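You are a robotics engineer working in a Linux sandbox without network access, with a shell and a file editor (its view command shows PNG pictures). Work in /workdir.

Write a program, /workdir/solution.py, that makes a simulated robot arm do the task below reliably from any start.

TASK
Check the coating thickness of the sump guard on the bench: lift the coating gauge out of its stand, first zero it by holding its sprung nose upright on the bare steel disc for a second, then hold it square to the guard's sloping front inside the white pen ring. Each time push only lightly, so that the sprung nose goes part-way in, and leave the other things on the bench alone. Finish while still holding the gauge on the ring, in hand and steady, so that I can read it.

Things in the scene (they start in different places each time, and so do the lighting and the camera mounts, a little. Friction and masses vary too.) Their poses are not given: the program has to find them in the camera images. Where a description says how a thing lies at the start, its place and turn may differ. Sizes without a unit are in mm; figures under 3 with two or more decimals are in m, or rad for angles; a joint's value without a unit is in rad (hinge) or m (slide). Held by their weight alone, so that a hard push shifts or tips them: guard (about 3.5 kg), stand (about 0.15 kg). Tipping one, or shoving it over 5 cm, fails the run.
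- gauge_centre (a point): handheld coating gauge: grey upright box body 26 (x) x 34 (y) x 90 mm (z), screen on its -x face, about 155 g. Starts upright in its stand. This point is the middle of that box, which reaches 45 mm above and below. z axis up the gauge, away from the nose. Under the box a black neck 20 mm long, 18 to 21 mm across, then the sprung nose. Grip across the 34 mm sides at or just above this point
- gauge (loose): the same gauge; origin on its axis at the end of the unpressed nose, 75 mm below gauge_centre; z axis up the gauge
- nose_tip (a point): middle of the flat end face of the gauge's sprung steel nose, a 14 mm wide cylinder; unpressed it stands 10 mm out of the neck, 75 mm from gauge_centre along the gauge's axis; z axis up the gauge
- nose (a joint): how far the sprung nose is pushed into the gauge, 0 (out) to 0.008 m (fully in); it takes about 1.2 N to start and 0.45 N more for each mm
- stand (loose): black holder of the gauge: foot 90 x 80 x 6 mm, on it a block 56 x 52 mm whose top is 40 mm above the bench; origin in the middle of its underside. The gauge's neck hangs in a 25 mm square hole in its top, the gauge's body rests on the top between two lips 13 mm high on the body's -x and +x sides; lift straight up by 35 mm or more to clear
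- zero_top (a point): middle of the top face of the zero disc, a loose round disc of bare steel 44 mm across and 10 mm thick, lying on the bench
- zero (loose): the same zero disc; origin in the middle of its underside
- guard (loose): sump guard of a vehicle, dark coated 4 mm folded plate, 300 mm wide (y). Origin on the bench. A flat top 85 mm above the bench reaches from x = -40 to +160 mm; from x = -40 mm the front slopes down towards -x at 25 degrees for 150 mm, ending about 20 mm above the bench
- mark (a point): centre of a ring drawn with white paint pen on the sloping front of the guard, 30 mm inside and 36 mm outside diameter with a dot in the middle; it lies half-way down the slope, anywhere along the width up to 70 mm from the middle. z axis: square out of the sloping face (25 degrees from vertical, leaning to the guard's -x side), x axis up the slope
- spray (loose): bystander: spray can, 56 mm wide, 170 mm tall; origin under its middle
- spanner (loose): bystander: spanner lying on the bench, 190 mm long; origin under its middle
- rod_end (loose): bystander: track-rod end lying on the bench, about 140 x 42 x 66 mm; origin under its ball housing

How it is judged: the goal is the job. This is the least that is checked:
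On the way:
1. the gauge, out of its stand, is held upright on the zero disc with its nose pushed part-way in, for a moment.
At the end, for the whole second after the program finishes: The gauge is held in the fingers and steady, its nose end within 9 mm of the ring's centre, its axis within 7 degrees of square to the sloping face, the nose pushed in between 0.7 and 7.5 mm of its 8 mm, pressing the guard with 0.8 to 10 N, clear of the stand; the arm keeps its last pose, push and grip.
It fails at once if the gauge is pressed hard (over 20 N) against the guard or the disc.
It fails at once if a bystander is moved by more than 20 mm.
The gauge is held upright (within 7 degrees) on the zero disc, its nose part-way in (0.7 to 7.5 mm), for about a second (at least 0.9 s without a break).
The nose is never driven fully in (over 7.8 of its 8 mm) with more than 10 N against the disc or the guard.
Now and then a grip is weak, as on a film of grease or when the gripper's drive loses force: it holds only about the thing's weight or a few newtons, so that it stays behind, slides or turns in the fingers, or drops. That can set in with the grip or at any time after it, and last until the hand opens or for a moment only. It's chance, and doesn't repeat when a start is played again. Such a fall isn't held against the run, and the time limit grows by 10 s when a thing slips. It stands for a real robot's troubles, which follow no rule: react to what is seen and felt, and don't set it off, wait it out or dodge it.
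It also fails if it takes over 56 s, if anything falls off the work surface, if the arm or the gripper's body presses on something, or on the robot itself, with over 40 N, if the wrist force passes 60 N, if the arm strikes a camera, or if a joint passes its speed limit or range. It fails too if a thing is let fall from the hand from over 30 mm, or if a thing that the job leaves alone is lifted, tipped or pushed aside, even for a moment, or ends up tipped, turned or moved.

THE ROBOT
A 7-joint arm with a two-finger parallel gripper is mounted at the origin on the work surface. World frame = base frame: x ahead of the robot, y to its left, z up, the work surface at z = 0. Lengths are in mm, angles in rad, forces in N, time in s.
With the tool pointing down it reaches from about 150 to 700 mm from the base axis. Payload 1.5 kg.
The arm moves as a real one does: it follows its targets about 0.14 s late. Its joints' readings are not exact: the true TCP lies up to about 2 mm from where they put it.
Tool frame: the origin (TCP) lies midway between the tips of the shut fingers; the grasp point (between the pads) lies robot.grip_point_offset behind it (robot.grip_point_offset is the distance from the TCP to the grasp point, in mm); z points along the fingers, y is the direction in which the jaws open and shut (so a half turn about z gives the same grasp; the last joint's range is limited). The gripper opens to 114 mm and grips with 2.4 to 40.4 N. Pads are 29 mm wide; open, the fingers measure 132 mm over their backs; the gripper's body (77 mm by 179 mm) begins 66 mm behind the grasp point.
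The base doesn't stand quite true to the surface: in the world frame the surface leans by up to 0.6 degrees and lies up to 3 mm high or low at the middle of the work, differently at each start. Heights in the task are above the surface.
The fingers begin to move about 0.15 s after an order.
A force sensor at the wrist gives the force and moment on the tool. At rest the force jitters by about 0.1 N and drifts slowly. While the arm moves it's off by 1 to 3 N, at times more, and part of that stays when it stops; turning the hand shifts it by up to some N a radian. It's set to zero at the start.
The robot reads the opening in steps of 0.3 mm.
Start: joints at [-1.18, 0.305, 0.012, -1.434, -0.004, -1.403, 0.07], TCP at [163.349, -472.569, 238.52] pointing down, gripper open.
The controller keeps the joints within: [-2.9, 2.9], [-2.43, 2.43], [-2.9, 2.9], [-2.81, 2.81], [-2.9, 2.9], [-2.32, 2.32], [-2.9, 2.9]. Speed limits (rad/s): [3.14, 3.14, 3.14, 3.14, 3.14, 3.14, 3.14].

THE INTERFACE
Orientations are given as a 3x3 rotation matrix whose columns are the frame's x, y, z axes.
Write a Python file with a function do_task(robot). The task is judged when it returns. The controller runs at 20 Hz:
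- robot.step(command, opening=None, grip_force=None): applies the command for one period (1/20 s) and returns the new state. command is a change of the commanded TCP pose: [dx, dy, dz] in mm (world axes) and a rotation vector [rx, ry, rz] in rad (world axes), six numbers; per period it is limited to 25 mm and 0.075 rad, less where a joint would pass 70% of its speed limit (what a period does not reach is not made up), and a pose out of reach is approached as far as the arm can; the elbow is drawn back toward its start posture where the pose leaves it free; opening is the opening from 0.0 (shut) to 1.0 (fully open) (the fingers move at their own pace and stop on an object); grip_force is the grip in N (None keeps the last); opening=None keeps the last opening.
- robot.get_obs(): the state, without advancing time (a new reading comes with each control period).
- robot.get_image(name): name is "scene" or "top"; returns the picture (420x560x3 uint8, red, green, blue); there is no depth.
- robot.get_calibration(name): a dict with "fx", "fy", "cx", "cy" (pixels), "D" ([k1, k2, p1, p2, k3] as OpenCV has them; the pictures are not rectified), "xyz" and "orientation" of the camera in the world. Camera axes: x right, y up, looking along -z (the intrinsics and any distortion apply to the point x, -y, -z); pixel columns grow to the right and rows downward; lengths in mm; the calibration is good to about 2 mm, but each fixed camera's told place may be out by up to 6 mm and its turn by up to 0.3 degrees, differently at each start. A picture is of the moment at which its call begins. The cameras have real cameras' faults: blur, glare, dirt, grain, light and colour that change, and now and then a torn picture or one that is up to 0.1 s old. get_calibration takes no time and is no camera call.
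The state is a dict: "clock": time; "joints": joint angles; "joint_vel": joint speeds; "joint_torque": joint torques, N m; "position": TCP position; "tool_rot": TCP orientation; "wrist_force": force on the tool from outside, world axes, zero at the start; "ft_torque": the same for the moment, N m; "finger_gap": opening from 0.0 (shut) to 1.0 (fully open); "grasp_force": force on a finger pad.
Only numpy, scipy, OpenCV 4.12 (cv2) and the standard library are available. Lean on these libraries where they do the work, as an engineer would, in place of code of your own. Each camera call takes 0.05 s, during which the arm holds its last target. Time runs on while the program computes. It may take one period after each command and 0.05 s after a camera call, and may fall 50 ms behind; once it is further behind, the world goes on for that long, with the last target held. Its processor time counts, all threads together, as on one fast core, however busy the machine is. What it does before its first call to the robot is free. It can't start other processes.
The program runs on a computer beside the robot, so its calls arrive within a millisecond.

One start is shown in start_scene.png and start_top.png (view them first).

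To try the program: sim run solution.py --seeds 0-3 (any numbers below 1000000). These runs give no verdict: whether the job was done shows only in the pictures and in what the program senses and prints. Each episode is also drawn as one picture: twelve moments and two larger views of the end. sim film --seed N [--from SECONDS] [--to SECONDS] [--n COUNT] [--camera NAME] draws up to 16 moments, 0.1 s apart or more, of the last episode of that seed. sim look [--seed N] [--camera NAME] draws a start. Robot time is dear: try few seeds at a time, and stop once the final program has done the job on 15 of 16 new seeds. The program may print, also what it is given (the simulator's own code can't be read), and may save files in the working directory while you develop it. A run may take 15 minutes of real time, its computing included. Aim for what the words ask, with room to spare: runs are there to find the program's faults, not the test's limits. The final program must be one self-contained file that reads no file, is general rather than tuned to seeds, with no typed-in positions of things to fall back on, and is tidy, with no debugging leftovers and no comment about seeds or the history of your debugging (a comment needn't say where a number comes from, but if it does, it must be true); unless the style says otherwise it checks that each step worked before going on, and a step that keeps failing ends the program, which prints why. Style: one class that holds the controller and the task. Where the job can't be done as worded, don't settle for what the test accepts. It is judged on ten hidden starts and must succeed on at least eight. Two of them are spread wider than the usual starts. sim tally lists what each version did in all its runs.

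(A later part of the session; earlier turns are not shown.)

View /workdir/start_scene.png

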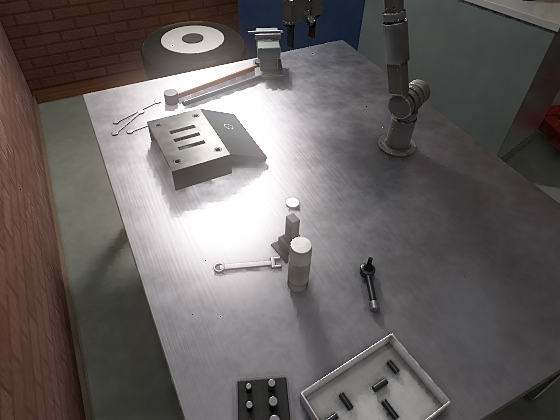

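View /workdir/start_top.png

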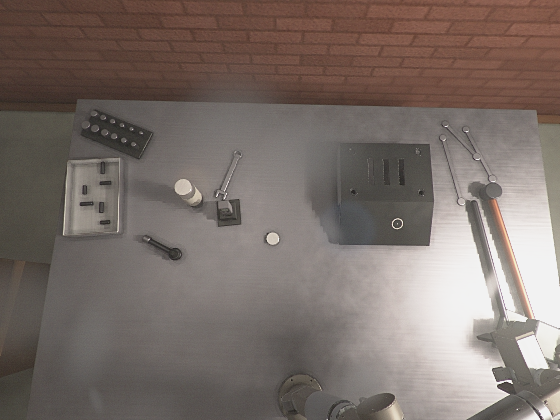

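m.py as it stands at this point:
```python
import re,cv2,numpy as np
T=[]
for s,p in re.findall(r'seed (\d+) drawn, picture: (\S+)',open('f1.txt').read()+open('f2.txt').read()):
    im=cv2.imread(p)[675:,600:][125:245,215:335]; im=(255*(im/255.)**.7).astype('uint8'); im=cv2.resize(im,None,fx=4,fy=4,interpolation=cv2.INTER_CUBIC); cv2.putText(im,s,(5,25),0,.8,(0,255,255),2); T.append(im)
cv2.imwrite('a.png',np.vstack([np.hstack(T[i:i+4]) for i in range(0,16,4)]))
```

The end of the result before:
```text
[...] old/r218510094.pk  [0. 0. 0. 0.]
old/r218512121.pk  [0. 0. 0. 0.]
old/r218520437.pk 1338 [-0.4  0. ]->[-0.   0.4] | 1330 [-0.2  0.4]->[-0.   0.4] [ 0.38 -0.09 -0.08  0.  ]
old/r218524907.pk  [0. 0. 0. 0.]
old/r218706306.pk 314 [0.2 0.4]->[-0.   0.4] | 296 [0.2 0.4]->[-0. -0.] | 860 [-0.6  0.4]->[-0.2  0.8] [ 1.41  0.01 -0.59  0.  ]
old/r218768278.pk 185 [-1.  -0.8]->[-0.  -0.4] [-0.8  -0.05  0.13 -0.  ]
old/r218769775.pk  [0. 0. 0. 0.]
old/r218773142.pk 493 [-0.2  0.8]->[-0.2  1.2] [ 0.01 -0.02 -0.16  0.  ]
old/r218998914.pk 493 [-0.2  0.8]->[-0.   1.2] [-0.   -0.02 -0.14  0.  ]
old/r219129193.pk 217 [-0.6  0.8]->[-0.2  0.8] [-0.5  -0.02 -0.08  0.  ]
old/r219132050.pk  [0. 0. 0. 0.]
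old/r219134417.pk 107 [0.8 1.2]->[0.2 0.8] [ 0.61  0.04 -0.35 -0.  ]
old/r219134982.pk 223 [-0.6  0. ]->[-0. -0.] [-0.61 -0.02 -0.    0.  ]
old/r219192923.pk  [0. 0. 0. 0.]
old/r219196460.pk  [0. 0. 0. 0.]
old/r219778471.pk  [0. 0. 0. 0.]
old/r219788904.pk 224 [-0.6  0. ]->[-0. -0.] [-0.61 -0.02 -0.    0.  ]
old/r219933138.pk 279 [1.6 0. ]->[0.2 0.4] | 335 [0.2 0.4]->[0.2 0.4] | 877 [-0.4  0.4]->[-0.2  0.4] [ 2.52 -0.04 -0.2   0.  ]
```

```bash
cd /workdir && awk 'length>120' solution.py; sim run solution.py --seeds 2013-2014
```

```text
seed 2013: ran (28.16 s, 1.76 s of it while the program computed)
  peaks (forces smoothed over 0.04 s; joint_speed as a share of its limit): {'wrist_N': 2.52, 'joint_speed': 0.25}
  printed:
      8.2 s  holding the gauge: 34 mm, 1.6 N
     15.9 s  touched the disc +0.4 mm beyond where it was expected
     17.2 s  held on the disc with 3.4 N
     26.0 s  touched the ring -0.7 mm beyond where it was expected
     26.5 s  held on the ring with 3.4 N
     26.9 s  the gauge is on the ring and can be read
seed 2014: ran (26.78 s, 1.63 s of it while the program computed)
  peaks (forces smoothed over 0.04 s; joint_speed as a share of its limit): {'wrist_N': 2.8, 'joint_speed': 0.33}
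  printed:
      7.6 s  holding the gauge: 34 mm, 1.2 N
     14.4 s  touched the disc -1.4 mm beyond where it was expected
     15.7 s  held on the disc with 3.4 N
     24.6 s  touched the ring +2.5 mm beyond where it was expected
     25.1 s  held on the ring with 3.4 N
     25.5 s  the gauge is on the ring and can be read
seed 2013 drawn, picture: /workdir/pics/film_94_2013.png
seed 2014 drawn, picture: /workdir/pics/film_94_2014.png
2 run
```

```bash
cd /workdir && sim run solution.py --seeds 3000-3007 | tee f1.txt
```

```text
seed 3000: ran (27.84 s, 1.64 s of it while the program computed)
  peaks (forces smoothed over 0.04 s; joint_speed as a share of its limit): {'wrist_N': 2.42, 'joint_speed': 0.21}
  printed:
      8.2 s  holding the gauge: 34 mm, 1.7 N
     15.0 s  touched the disc -0.9 mm beyond where it was expected
     16.3 s  held on the disc with 3.0 N
     25.7 s  touched the ring +0.3 mm beyond where it was expected
     26.2 s  held on the ring with 3.4 N
     26.5 s  the gauge is on the ring and can be read
seed 3001: ran (26.96 s, 1.76 s of it while the program computed)
  peaks (forces smoothed over 0.04 s; joint_speed as a share of its limit): {'wrist_N': 2.65, 'joint_speed': 0.27}
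  printed:
      7.7 s  holding the gauge: 34 mm, 2.2 N
     14.1 s  touched the disc -2.8 mm beyond where it was expected
     15.4 s  held on the disc with 3.3 N
     24.8 s  touched the ring +1.7 mm beyond where it was expected
     25.3 s  held on the ring with 3.5 N
     25.7 s  the gauge is on the ring and can be read
seed 3002: ran (25.94 s, 1.79 s of it while the program computed)
  peaks (forces smoothed over 0.04 s; joint_speed as a share of its limit): {'wrist_N': 2.97, 'joint_speed': 0.44}
  printed:
      7.7 s  holding the gauge: 34 mm, 1.9 N
     14.0 s  touched the disc -1.0 mm beyond where it was expected
     15.3 s  held on the disc with 3.1 N
     23.8 s  touched the ring +0.5 mm beyond where it was expected
     24.3 s  held on the ring with 3.0 N
     24.6 s  the gauge is on the ring and can be read
seed 3003: ran (27.58 s, 1.68 s of it while the program computed)
  peaks (forces smoothed over 0.04 s; joint_speed as a share of its limit): {'wrist_N': 2.7, 'joint_speed': 0.33}
  printed:
      8.3 s  holding the gauge: 34 mm, 2.1 N
     15.2 s  touched the disc -1.8 mm beyond where it was expected
     16.5 s  held on the disc with 3.1 N
     25.5 s  touched the ring +1.8 mm beyond where it was expected
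     26.0 s  held on the ring with 2.9 N
     26.3 s  the gauge is on the ring and can be read
seed 3004: ran (27.08 s, 1.68 s of it while the program computed)
  peaks (forces smoothed over 0.04 s; joint_speed as a share of its limit): {'wrist_N': 2.72, 'joint_speed': 0.38}
  printed:
      7.8 s  holding the gauge: 34 mm, 1.4 N
     14.6 s  touched the disc -0.7 mm beyond where it was expected
     15.9 s  held on the disc with 3.2 N
     24.9 s  touched the ring +1.3 mm beyond where it was expected
     25.4 s  held on the ring with 3.2 N
     25.8 s  the gauge is on the ring and can be read
seed 3005: ran (35.38 s, 2.08 s of it while the program computed)
  peaks (forces smoothed over 0.04 s; joint_speed as a share of its limit): {'wrist_N': 2.87, 'joint_speed': 0.31}
  printed:
      8.3 s  holding the gauge: 34 mm, 1.7 N
     15.5 s  touched the disc +1.5 mm beyond where it was expected
     16.8 s  held on the disc with 3.3 N
     26.1 s  touched the ring +3.6 mm beyond where it was expected
     26.6 s  held on the ring with 3.3 N
     27.5 s  measure: the gauge is not centred and square on the ring
     33.2 s  touched the ring +0.5 mm beyond where it was expected
     33.7 s  held on the ring with 3.0 N
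     34.1 s  the gauge is on the ring and can be read
seed 3006: ran (27.68 s, 1.48 s of it while the program computed)
  peaks (forces smoothed over 0.04 s; joint_speed as a share of its limit): {'wrist_N': 2.4, 'joint_speed': 0.36}
  printed:
      7.9 s  holding the gauge: 34 mm, 1.7 N
     15.0 s  touched the disc -0.8 mm beyond where it was expected
     16.3 s  held on the disc with 3.3 N
     25.5 s  touched the ring +0.6 mm beyond where it was expected
     26.0 s  held on the ring with 3.5 N
     26.4 s  the gauge is on the ring and can be read
seed 3007: ran (26.66 s, 1.71 s of it while the program computed)
  peaks (forces smoothed over 0.04 s; joint_speed as a share of its limit): {'wrist_N': 2.29, 'joint_speed': 0.26}
  printed:
      7.8 s  holding the gauge: 34 mm, 1.7 N
     14.5 s  touched the disc -0.5 mm beyond where it was expected
     15.8 s  held on the disc with 3.2 N
     24.5 s  touched the ring -0.5 mm beyond where it was expected
     25.0 s  held on the ring with 3.3 N
     25.4 s  the gauge is on the ring and can be read
seed 3000 drawn, picture: /workdir/pics/film_102_3000.png
seed 3001 drawn, picture: /workdir/pics/film_102_3001.png
seed 3002 drawn, picture: /workdir/pics/film_102_3002.png
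seed 3003 drawn, picture: /workdir/pics/film_102_3003.png
seed 3004 drawn, picture: /workdir/pics/film_102_3004.png
seed 3005 drawn, picture: /workdir/pics/film_102_3005.png
seed 3006 drawn, picture: /workdir/pics/film_102_3006.png
seed 3007 drawn, picture: /workdir/pics/film_102_3007.png
8 run
```

```bash
cd /workdir && sim run solution.py --seeds 3008-3015 | tee f2.txt; python3 m.py
```

```text
seed 3008: ran (27.91 s, 1.71 s of it while the program computed)
  peaks (forces smoothed over 0.04 s; joint_speed as a share of its limit): {'wrist_N': 2.2, 'joint_speed': 0.39}
  printed:
      8.1 s  holding the gauge: 34 mm, 1.6 N
     15.9 s  touched the disc -0.3 mm beyond where it was expected
     17.2 s  held on the disc with 3.3 N
     25.8 s  touched the ring +0.5 mm beyond where it was expected
     26.3 s  held on the ring with 3.6 N
     26.6 s  the gauge is on the ring and can be read
seed 3009: ran (25.75 s, 1.6 s of it while the program computed)
  peaks (forces smoothed over 0.04 s; joint_speed as a share of its limit): {'wrist_N': 2.66, 'joint_speed': 0.52}
  printed:
      7.5 s  holding the gauge: 34 mm, 2.2 N
     13.7 s  touched the disc -4.7 mm beyond where it was expected
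     15.0 s  held on the disc with 3.2 N
     23.7 s  touched the ring -1.0 mm beyond where it was expected
     24.2 s  held on the ring with 3.2 N
     24.4 s  the gauge is on the ring and can be read
seed 3010: ran (26.37 s, 1.57 s of it while the program computed)
  peaks (forces smoothed over 0.04 s; joint_speed as a share of its limit): {'wrist_N': 2.65, 'joint_speed': 0.52}
  printed:
      7.9 s  holding the gauge: 34 mm, 1.7 N
     14.6 s  touched the disc +0.1 mm beyond where it was expected
     15.9 s  held on the disc with 3.3 N
     24.2 s  touched the ring -1.3 mm beyond where it was expected
     24.7 s  held on the ring with 3.3 N
     25.1 s  the gauge is on the ring and can be read
seed 3011: ran (26.31 s, 1.71 s of it while the program computed)
  peaks (forces smoothed over 0.04 s; joint_speed as a share of its limit): {'wrist_N': 3.45, 'joint_speed': 0.38}
  printed:
      7.4 s  holding the gauge: 34 mm, 2.3 N
     13.9 s  touched the disc +0.3 mm beyond where it was expected
     15.2 s  held on the disc with 3.5 N
     24.2 s  touched the ring +1.0 mm beyond where it was expected
     24.7 s  held on the ring with 3.8 N
     25.0 s  the gauge is on the ring and can be read
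seed 3012: ran (27.87 s, 1.72 s of it while the program computed)
  peaks (forces smoothed over 0.04 s; joint_speed as a share of its limit): {'wrist_N': 2.37, 'joint_speed': 0.35}
  printed:
      8.2 s  holding the gauge: 34 mm, 1.5 N
     15.3 s  touched the disc +0.3 mm beyond where it was expected
     16.6 s  held on the disc with 3.8 N
     25.7 s  touched the ring -0.2 mm beyond where it was expected
     26.2 s  held on the ring with 3.3 N
     26.6 s  the gauge is on the ring and can be read
seed 3013: ran (27.62 s, 2.08 s of it while the program computed)
  peaks (forces smoothed over 0.04 s; joint_speed as a share of its limit): {'wrist_N': 2.47, 'joint_speed': 0.53}
  printed:
      8.7 s  holding the gauge: 34 mm, 1.8 N
     15.6 s  touched the disc -0.3 mm beyond where it was expected
     16.9 s  held on the disc with 3.1 N
     25.5 s  touched the ring +0.3 mm beyond where it was expected
     26.0 s  held on the ring with 3.2 N
     26.3 s  the gauge is on the ring and can be read
seed 3014: ran (29.52 s, 1.72 s of it while the program computed)
  peaks (forces smoothed over 0.04 s; joint_speed as a share of its limit): {'wrist_N': 2.23, 'joint_speed': 0.28}
  printed:
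      8.4 s  holding the gauge: 34 mm, 1.2 N
     16.2 s  touched the disc +1.1 mm beyond where it was expected
     17.5 s  held on the disc with 3.5 N
     27.4 s  touched the ring +0.4 mm beyond where it was expected
     27.9 s  held on the ring with 2.9 N
     28.2 s  the gauge is on the ring and can be read
seed 3015: ran (26.32 s, 1.52 s of it while the program computed)
  peaks (forces smoothed over 0.04 s; joint_speed as a share of its limit): {'wrist_N': 2.86, 'joint_speed': 0.46}
  printed:
      8.1 s  holding the gauge: 34 mm, 2.0 N
     14.6 s  touched the disc -0.3 mm beyond where it was expected
     15.9 s  held on the disc with 2.8 N
     24.2 s  touched the ring +1.4 mm beyond where it was expected
     24.7 s  held on the ring with 3.2 N
     25.0 s  the gauge is on the ring and can be read
seed 3008 drawn, picture: /workdir/pics/film_110_3008.png
seed 3009 drawn, picture: /workdir/pics/film_110_3009.png
seed 3010 drawn, picture: /workdir/pics/film_110_3010.png
seed 3011 drawn, picture: /workdir/pics/film_110_3011.png
seed 3012 drawn, picture: /workdir/pics/film_110_3012.png
seed 3013 drawn, picture: /workdir/pics/film_110_3013.png
seed 3014 drawn, picture: /workdir/pics/film_110_3014.png
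seed 3015 drawn, picture: /workdir/pics/film_110_3015.png
8 run
```

View /workdir/a.png

View /workdir/pics/film_110_3009.png

```bash
cd /workdir && sim tally; grep -n -i -E "seed|dbg|debug|open\(|pickle" solution.py; python3 -m pyflakes solution.py 2>&1 | head
```

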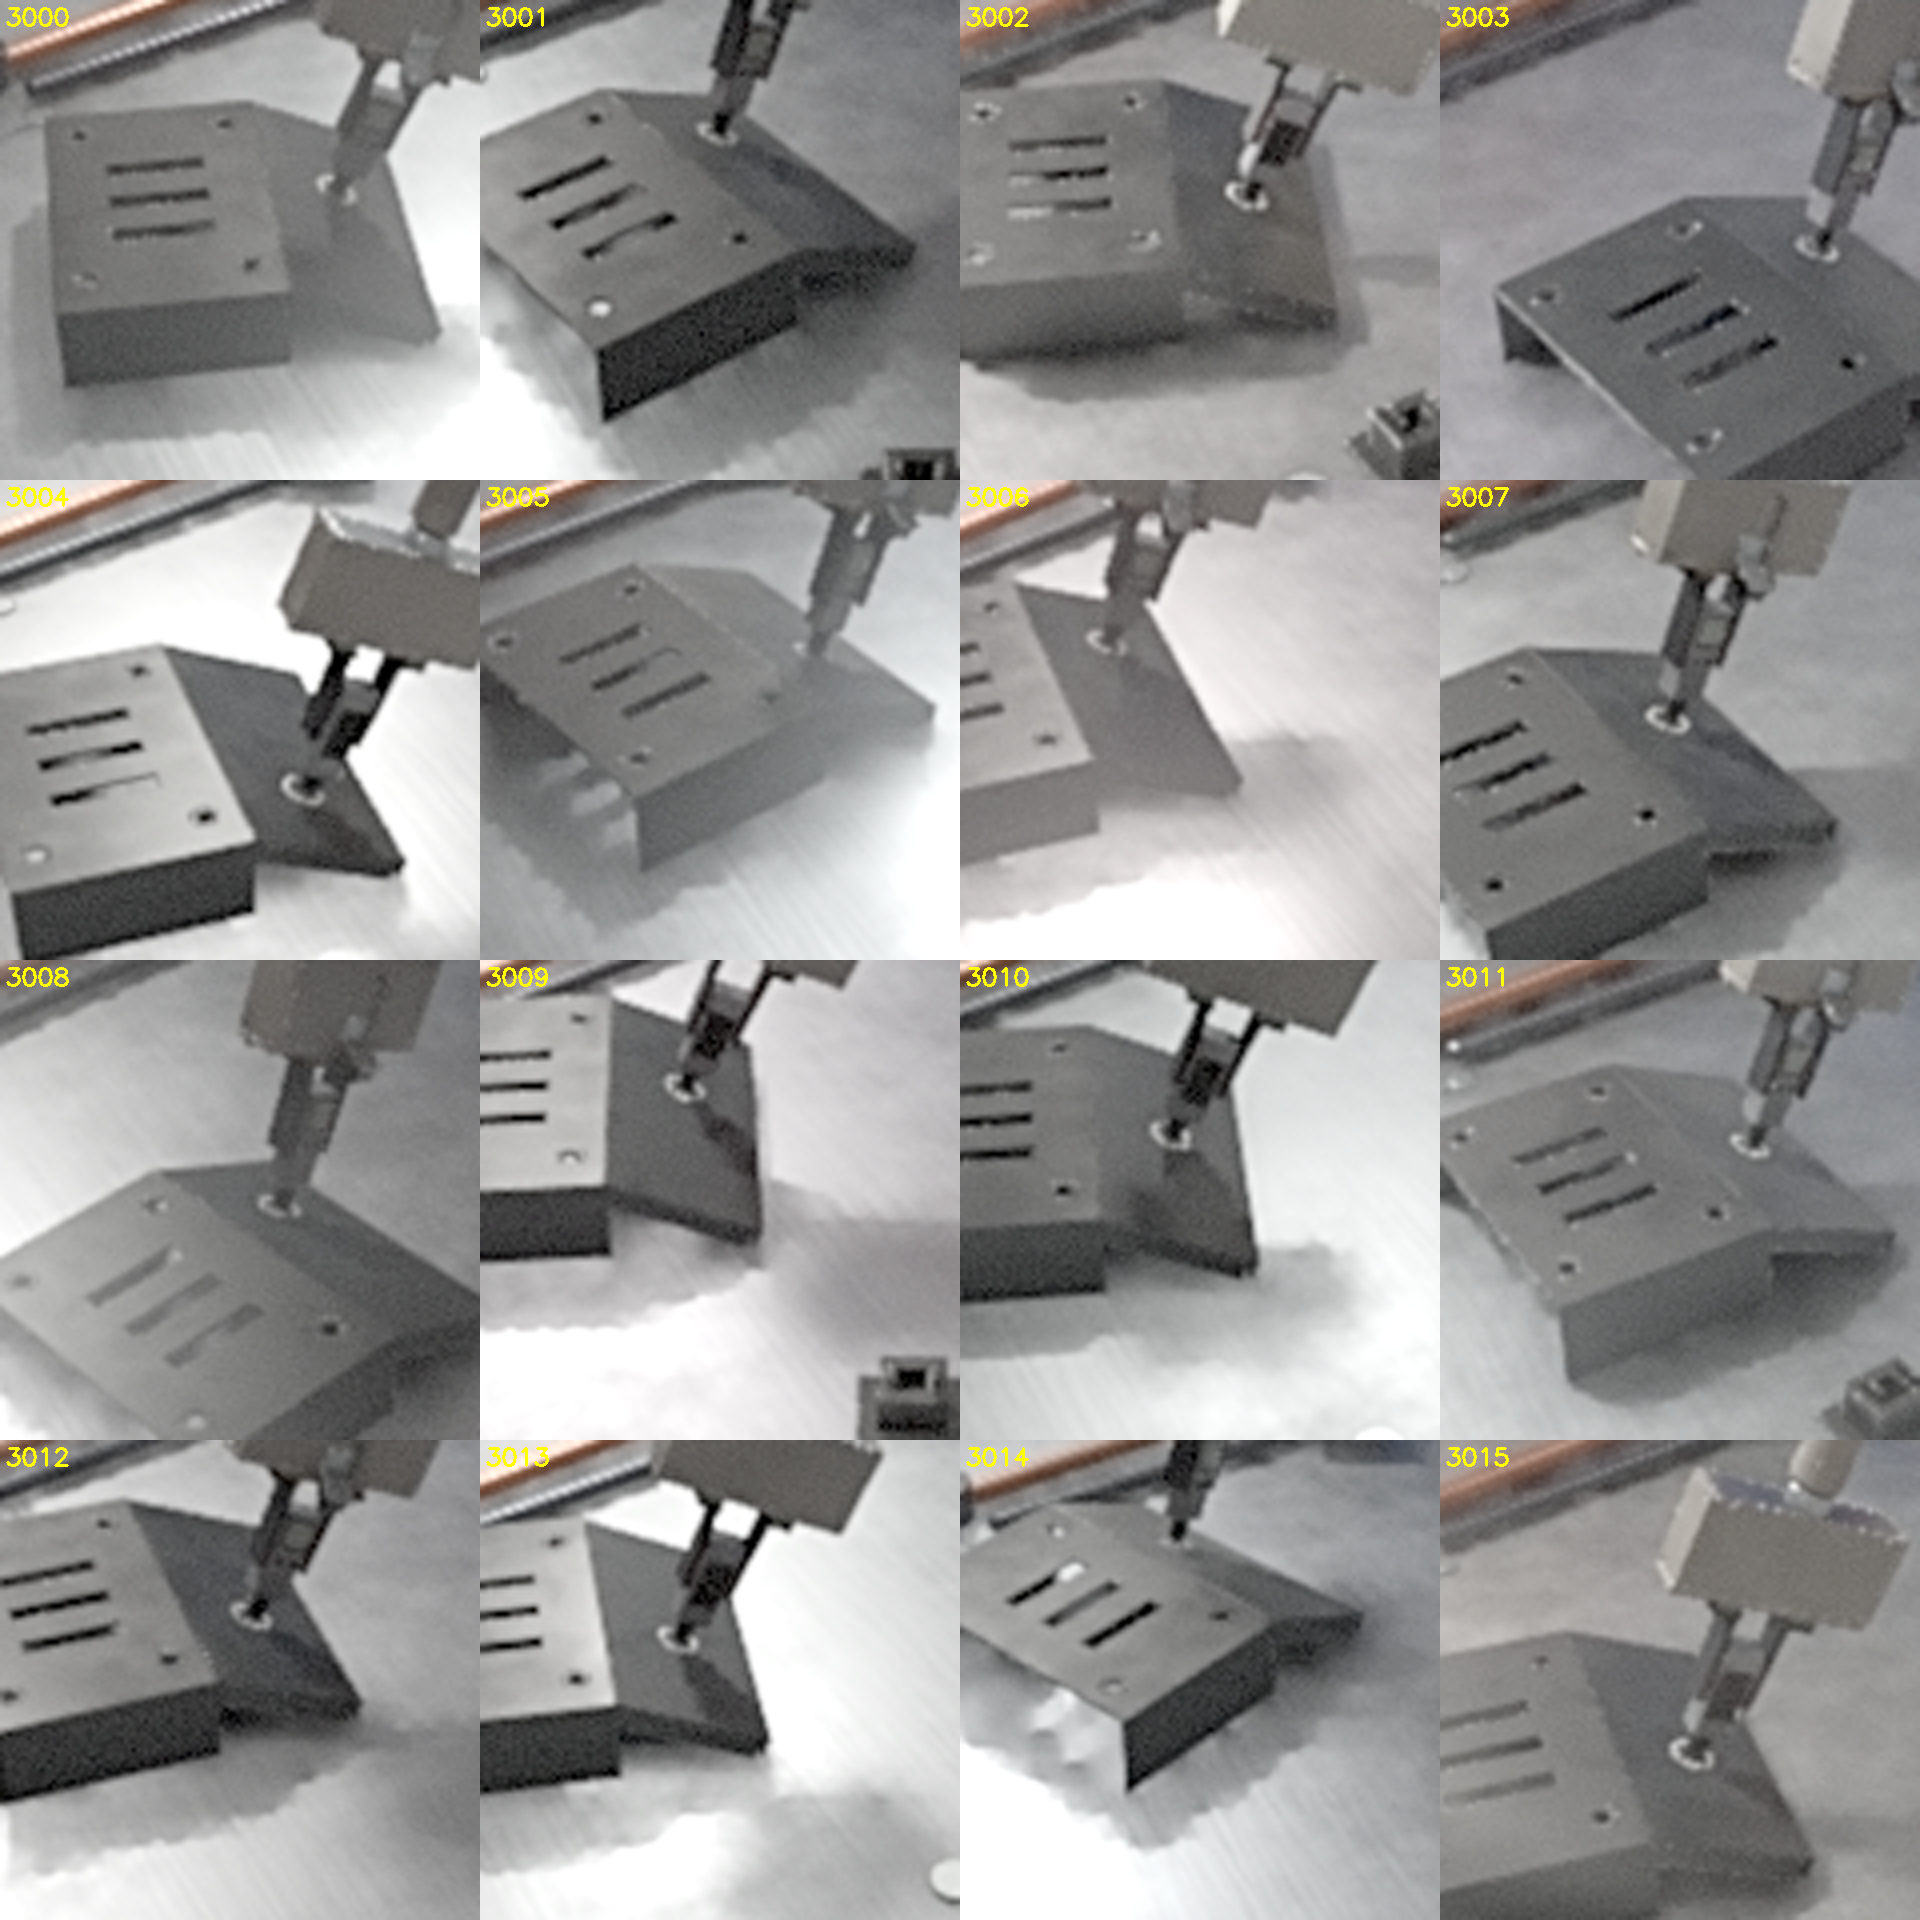

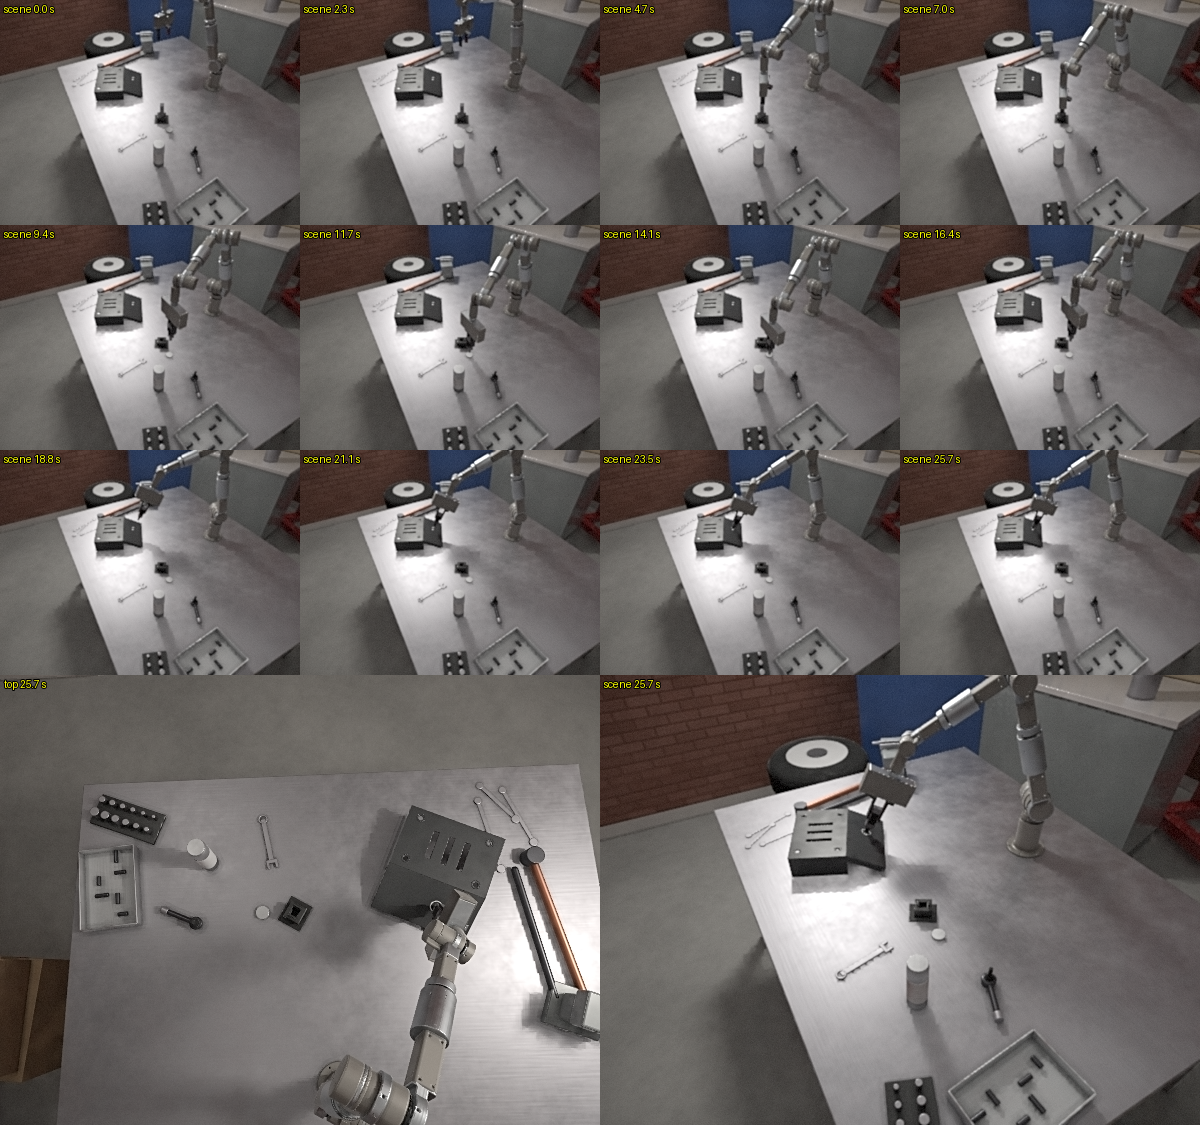

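```text
versions 1-5: 40 runs
version 6, dev.py: 3 runs, on seeds 5-7; peak wrist force 4 N, highest fall 0 mm, largest shift of a thing to be left alone 0 mm
version 7, dev.py: 4 runs, on seeds 8-11; peak wrist force 34 N, highest fall 103 mm, largest shift of a thing to be left alone 2 mm
version 8, dev.py: 8 runs, on seeds 100-107; peak wrist force 4 N, highest fall 0 mm, largest shift of a thing to be left alone 0 mm
version 9, dev.py: 4 runs, on seeds 12-15; peak wrist force 4 N, highest fall 143 mm, largest shift of a thing to be left alone 0 mm
version 10, dev.py: 4 runs, on seeds 16-19; peak wrist force 29 N, highest fall 93 mm, largest shift of a thing to be left alone 0 mm
version 11, dev.py: 2 runs, on seeds 16-17; peak wrist force 35 N, highest fall 103 mm, largest shift of a thing to be left alone 0 mm
version 12, dev.py: 6 runs, on seeds 17,20-24; peak wrist force 3 N, highest fall 114 mm, largest shift of a thing to be left alone 0 mm
version 13, dev.py: 2 runs, on seeds 21-22; peak wrist force 2 N, highest fall 93 mm, largest shift of a thing to be left alone 0 mm
version 14, dev.py: 1 runs, on seeds 27; peak wrist force 11 N, highest fall 1 mm, largest shift of a thing to be left alone 0 mm
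version 15, solution.py: 16 runs, on seeds 2000-2015; peak wrist force 13 N, highest fall 0 mm, largest shift of a thing to be left alone 0 mm
version 16, dev.py: 2 runs, on seeds 2013-2014; peak wrist force 4 N, highest fall 0 mm, largest shift of a thing to be left alone 0 mm
version 17, solution.py as it stands: 18 runs, on seeds 2013-2014,3000-3015; peak wrist force 4 N, highest fall 0 mm, largest shift of a thing to be left alone 0 mm
```

```bash
cd /workdir && sim film --seed 3009 --from 14.2 --to 14.8 --n 2 --camera scene
```

```text
picture: /workdir/pics/part_1_3009.png
```

```bash
cd /workdir && python3 -c "
import cv2,numpy as np
im=cv2.imread('pics/part_1_3009.png');print(im.shape)
h,w=im.shape[:2]
cv2.imwrite('b.png',im)"
```

View /workdir/pics/part_1_3009.png

```text
(450, 1200, 3)
```

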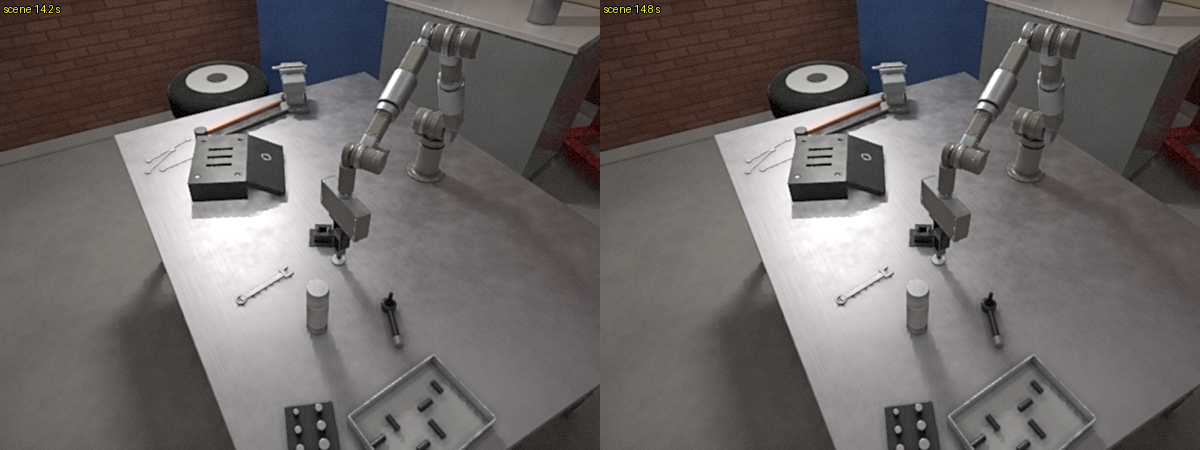

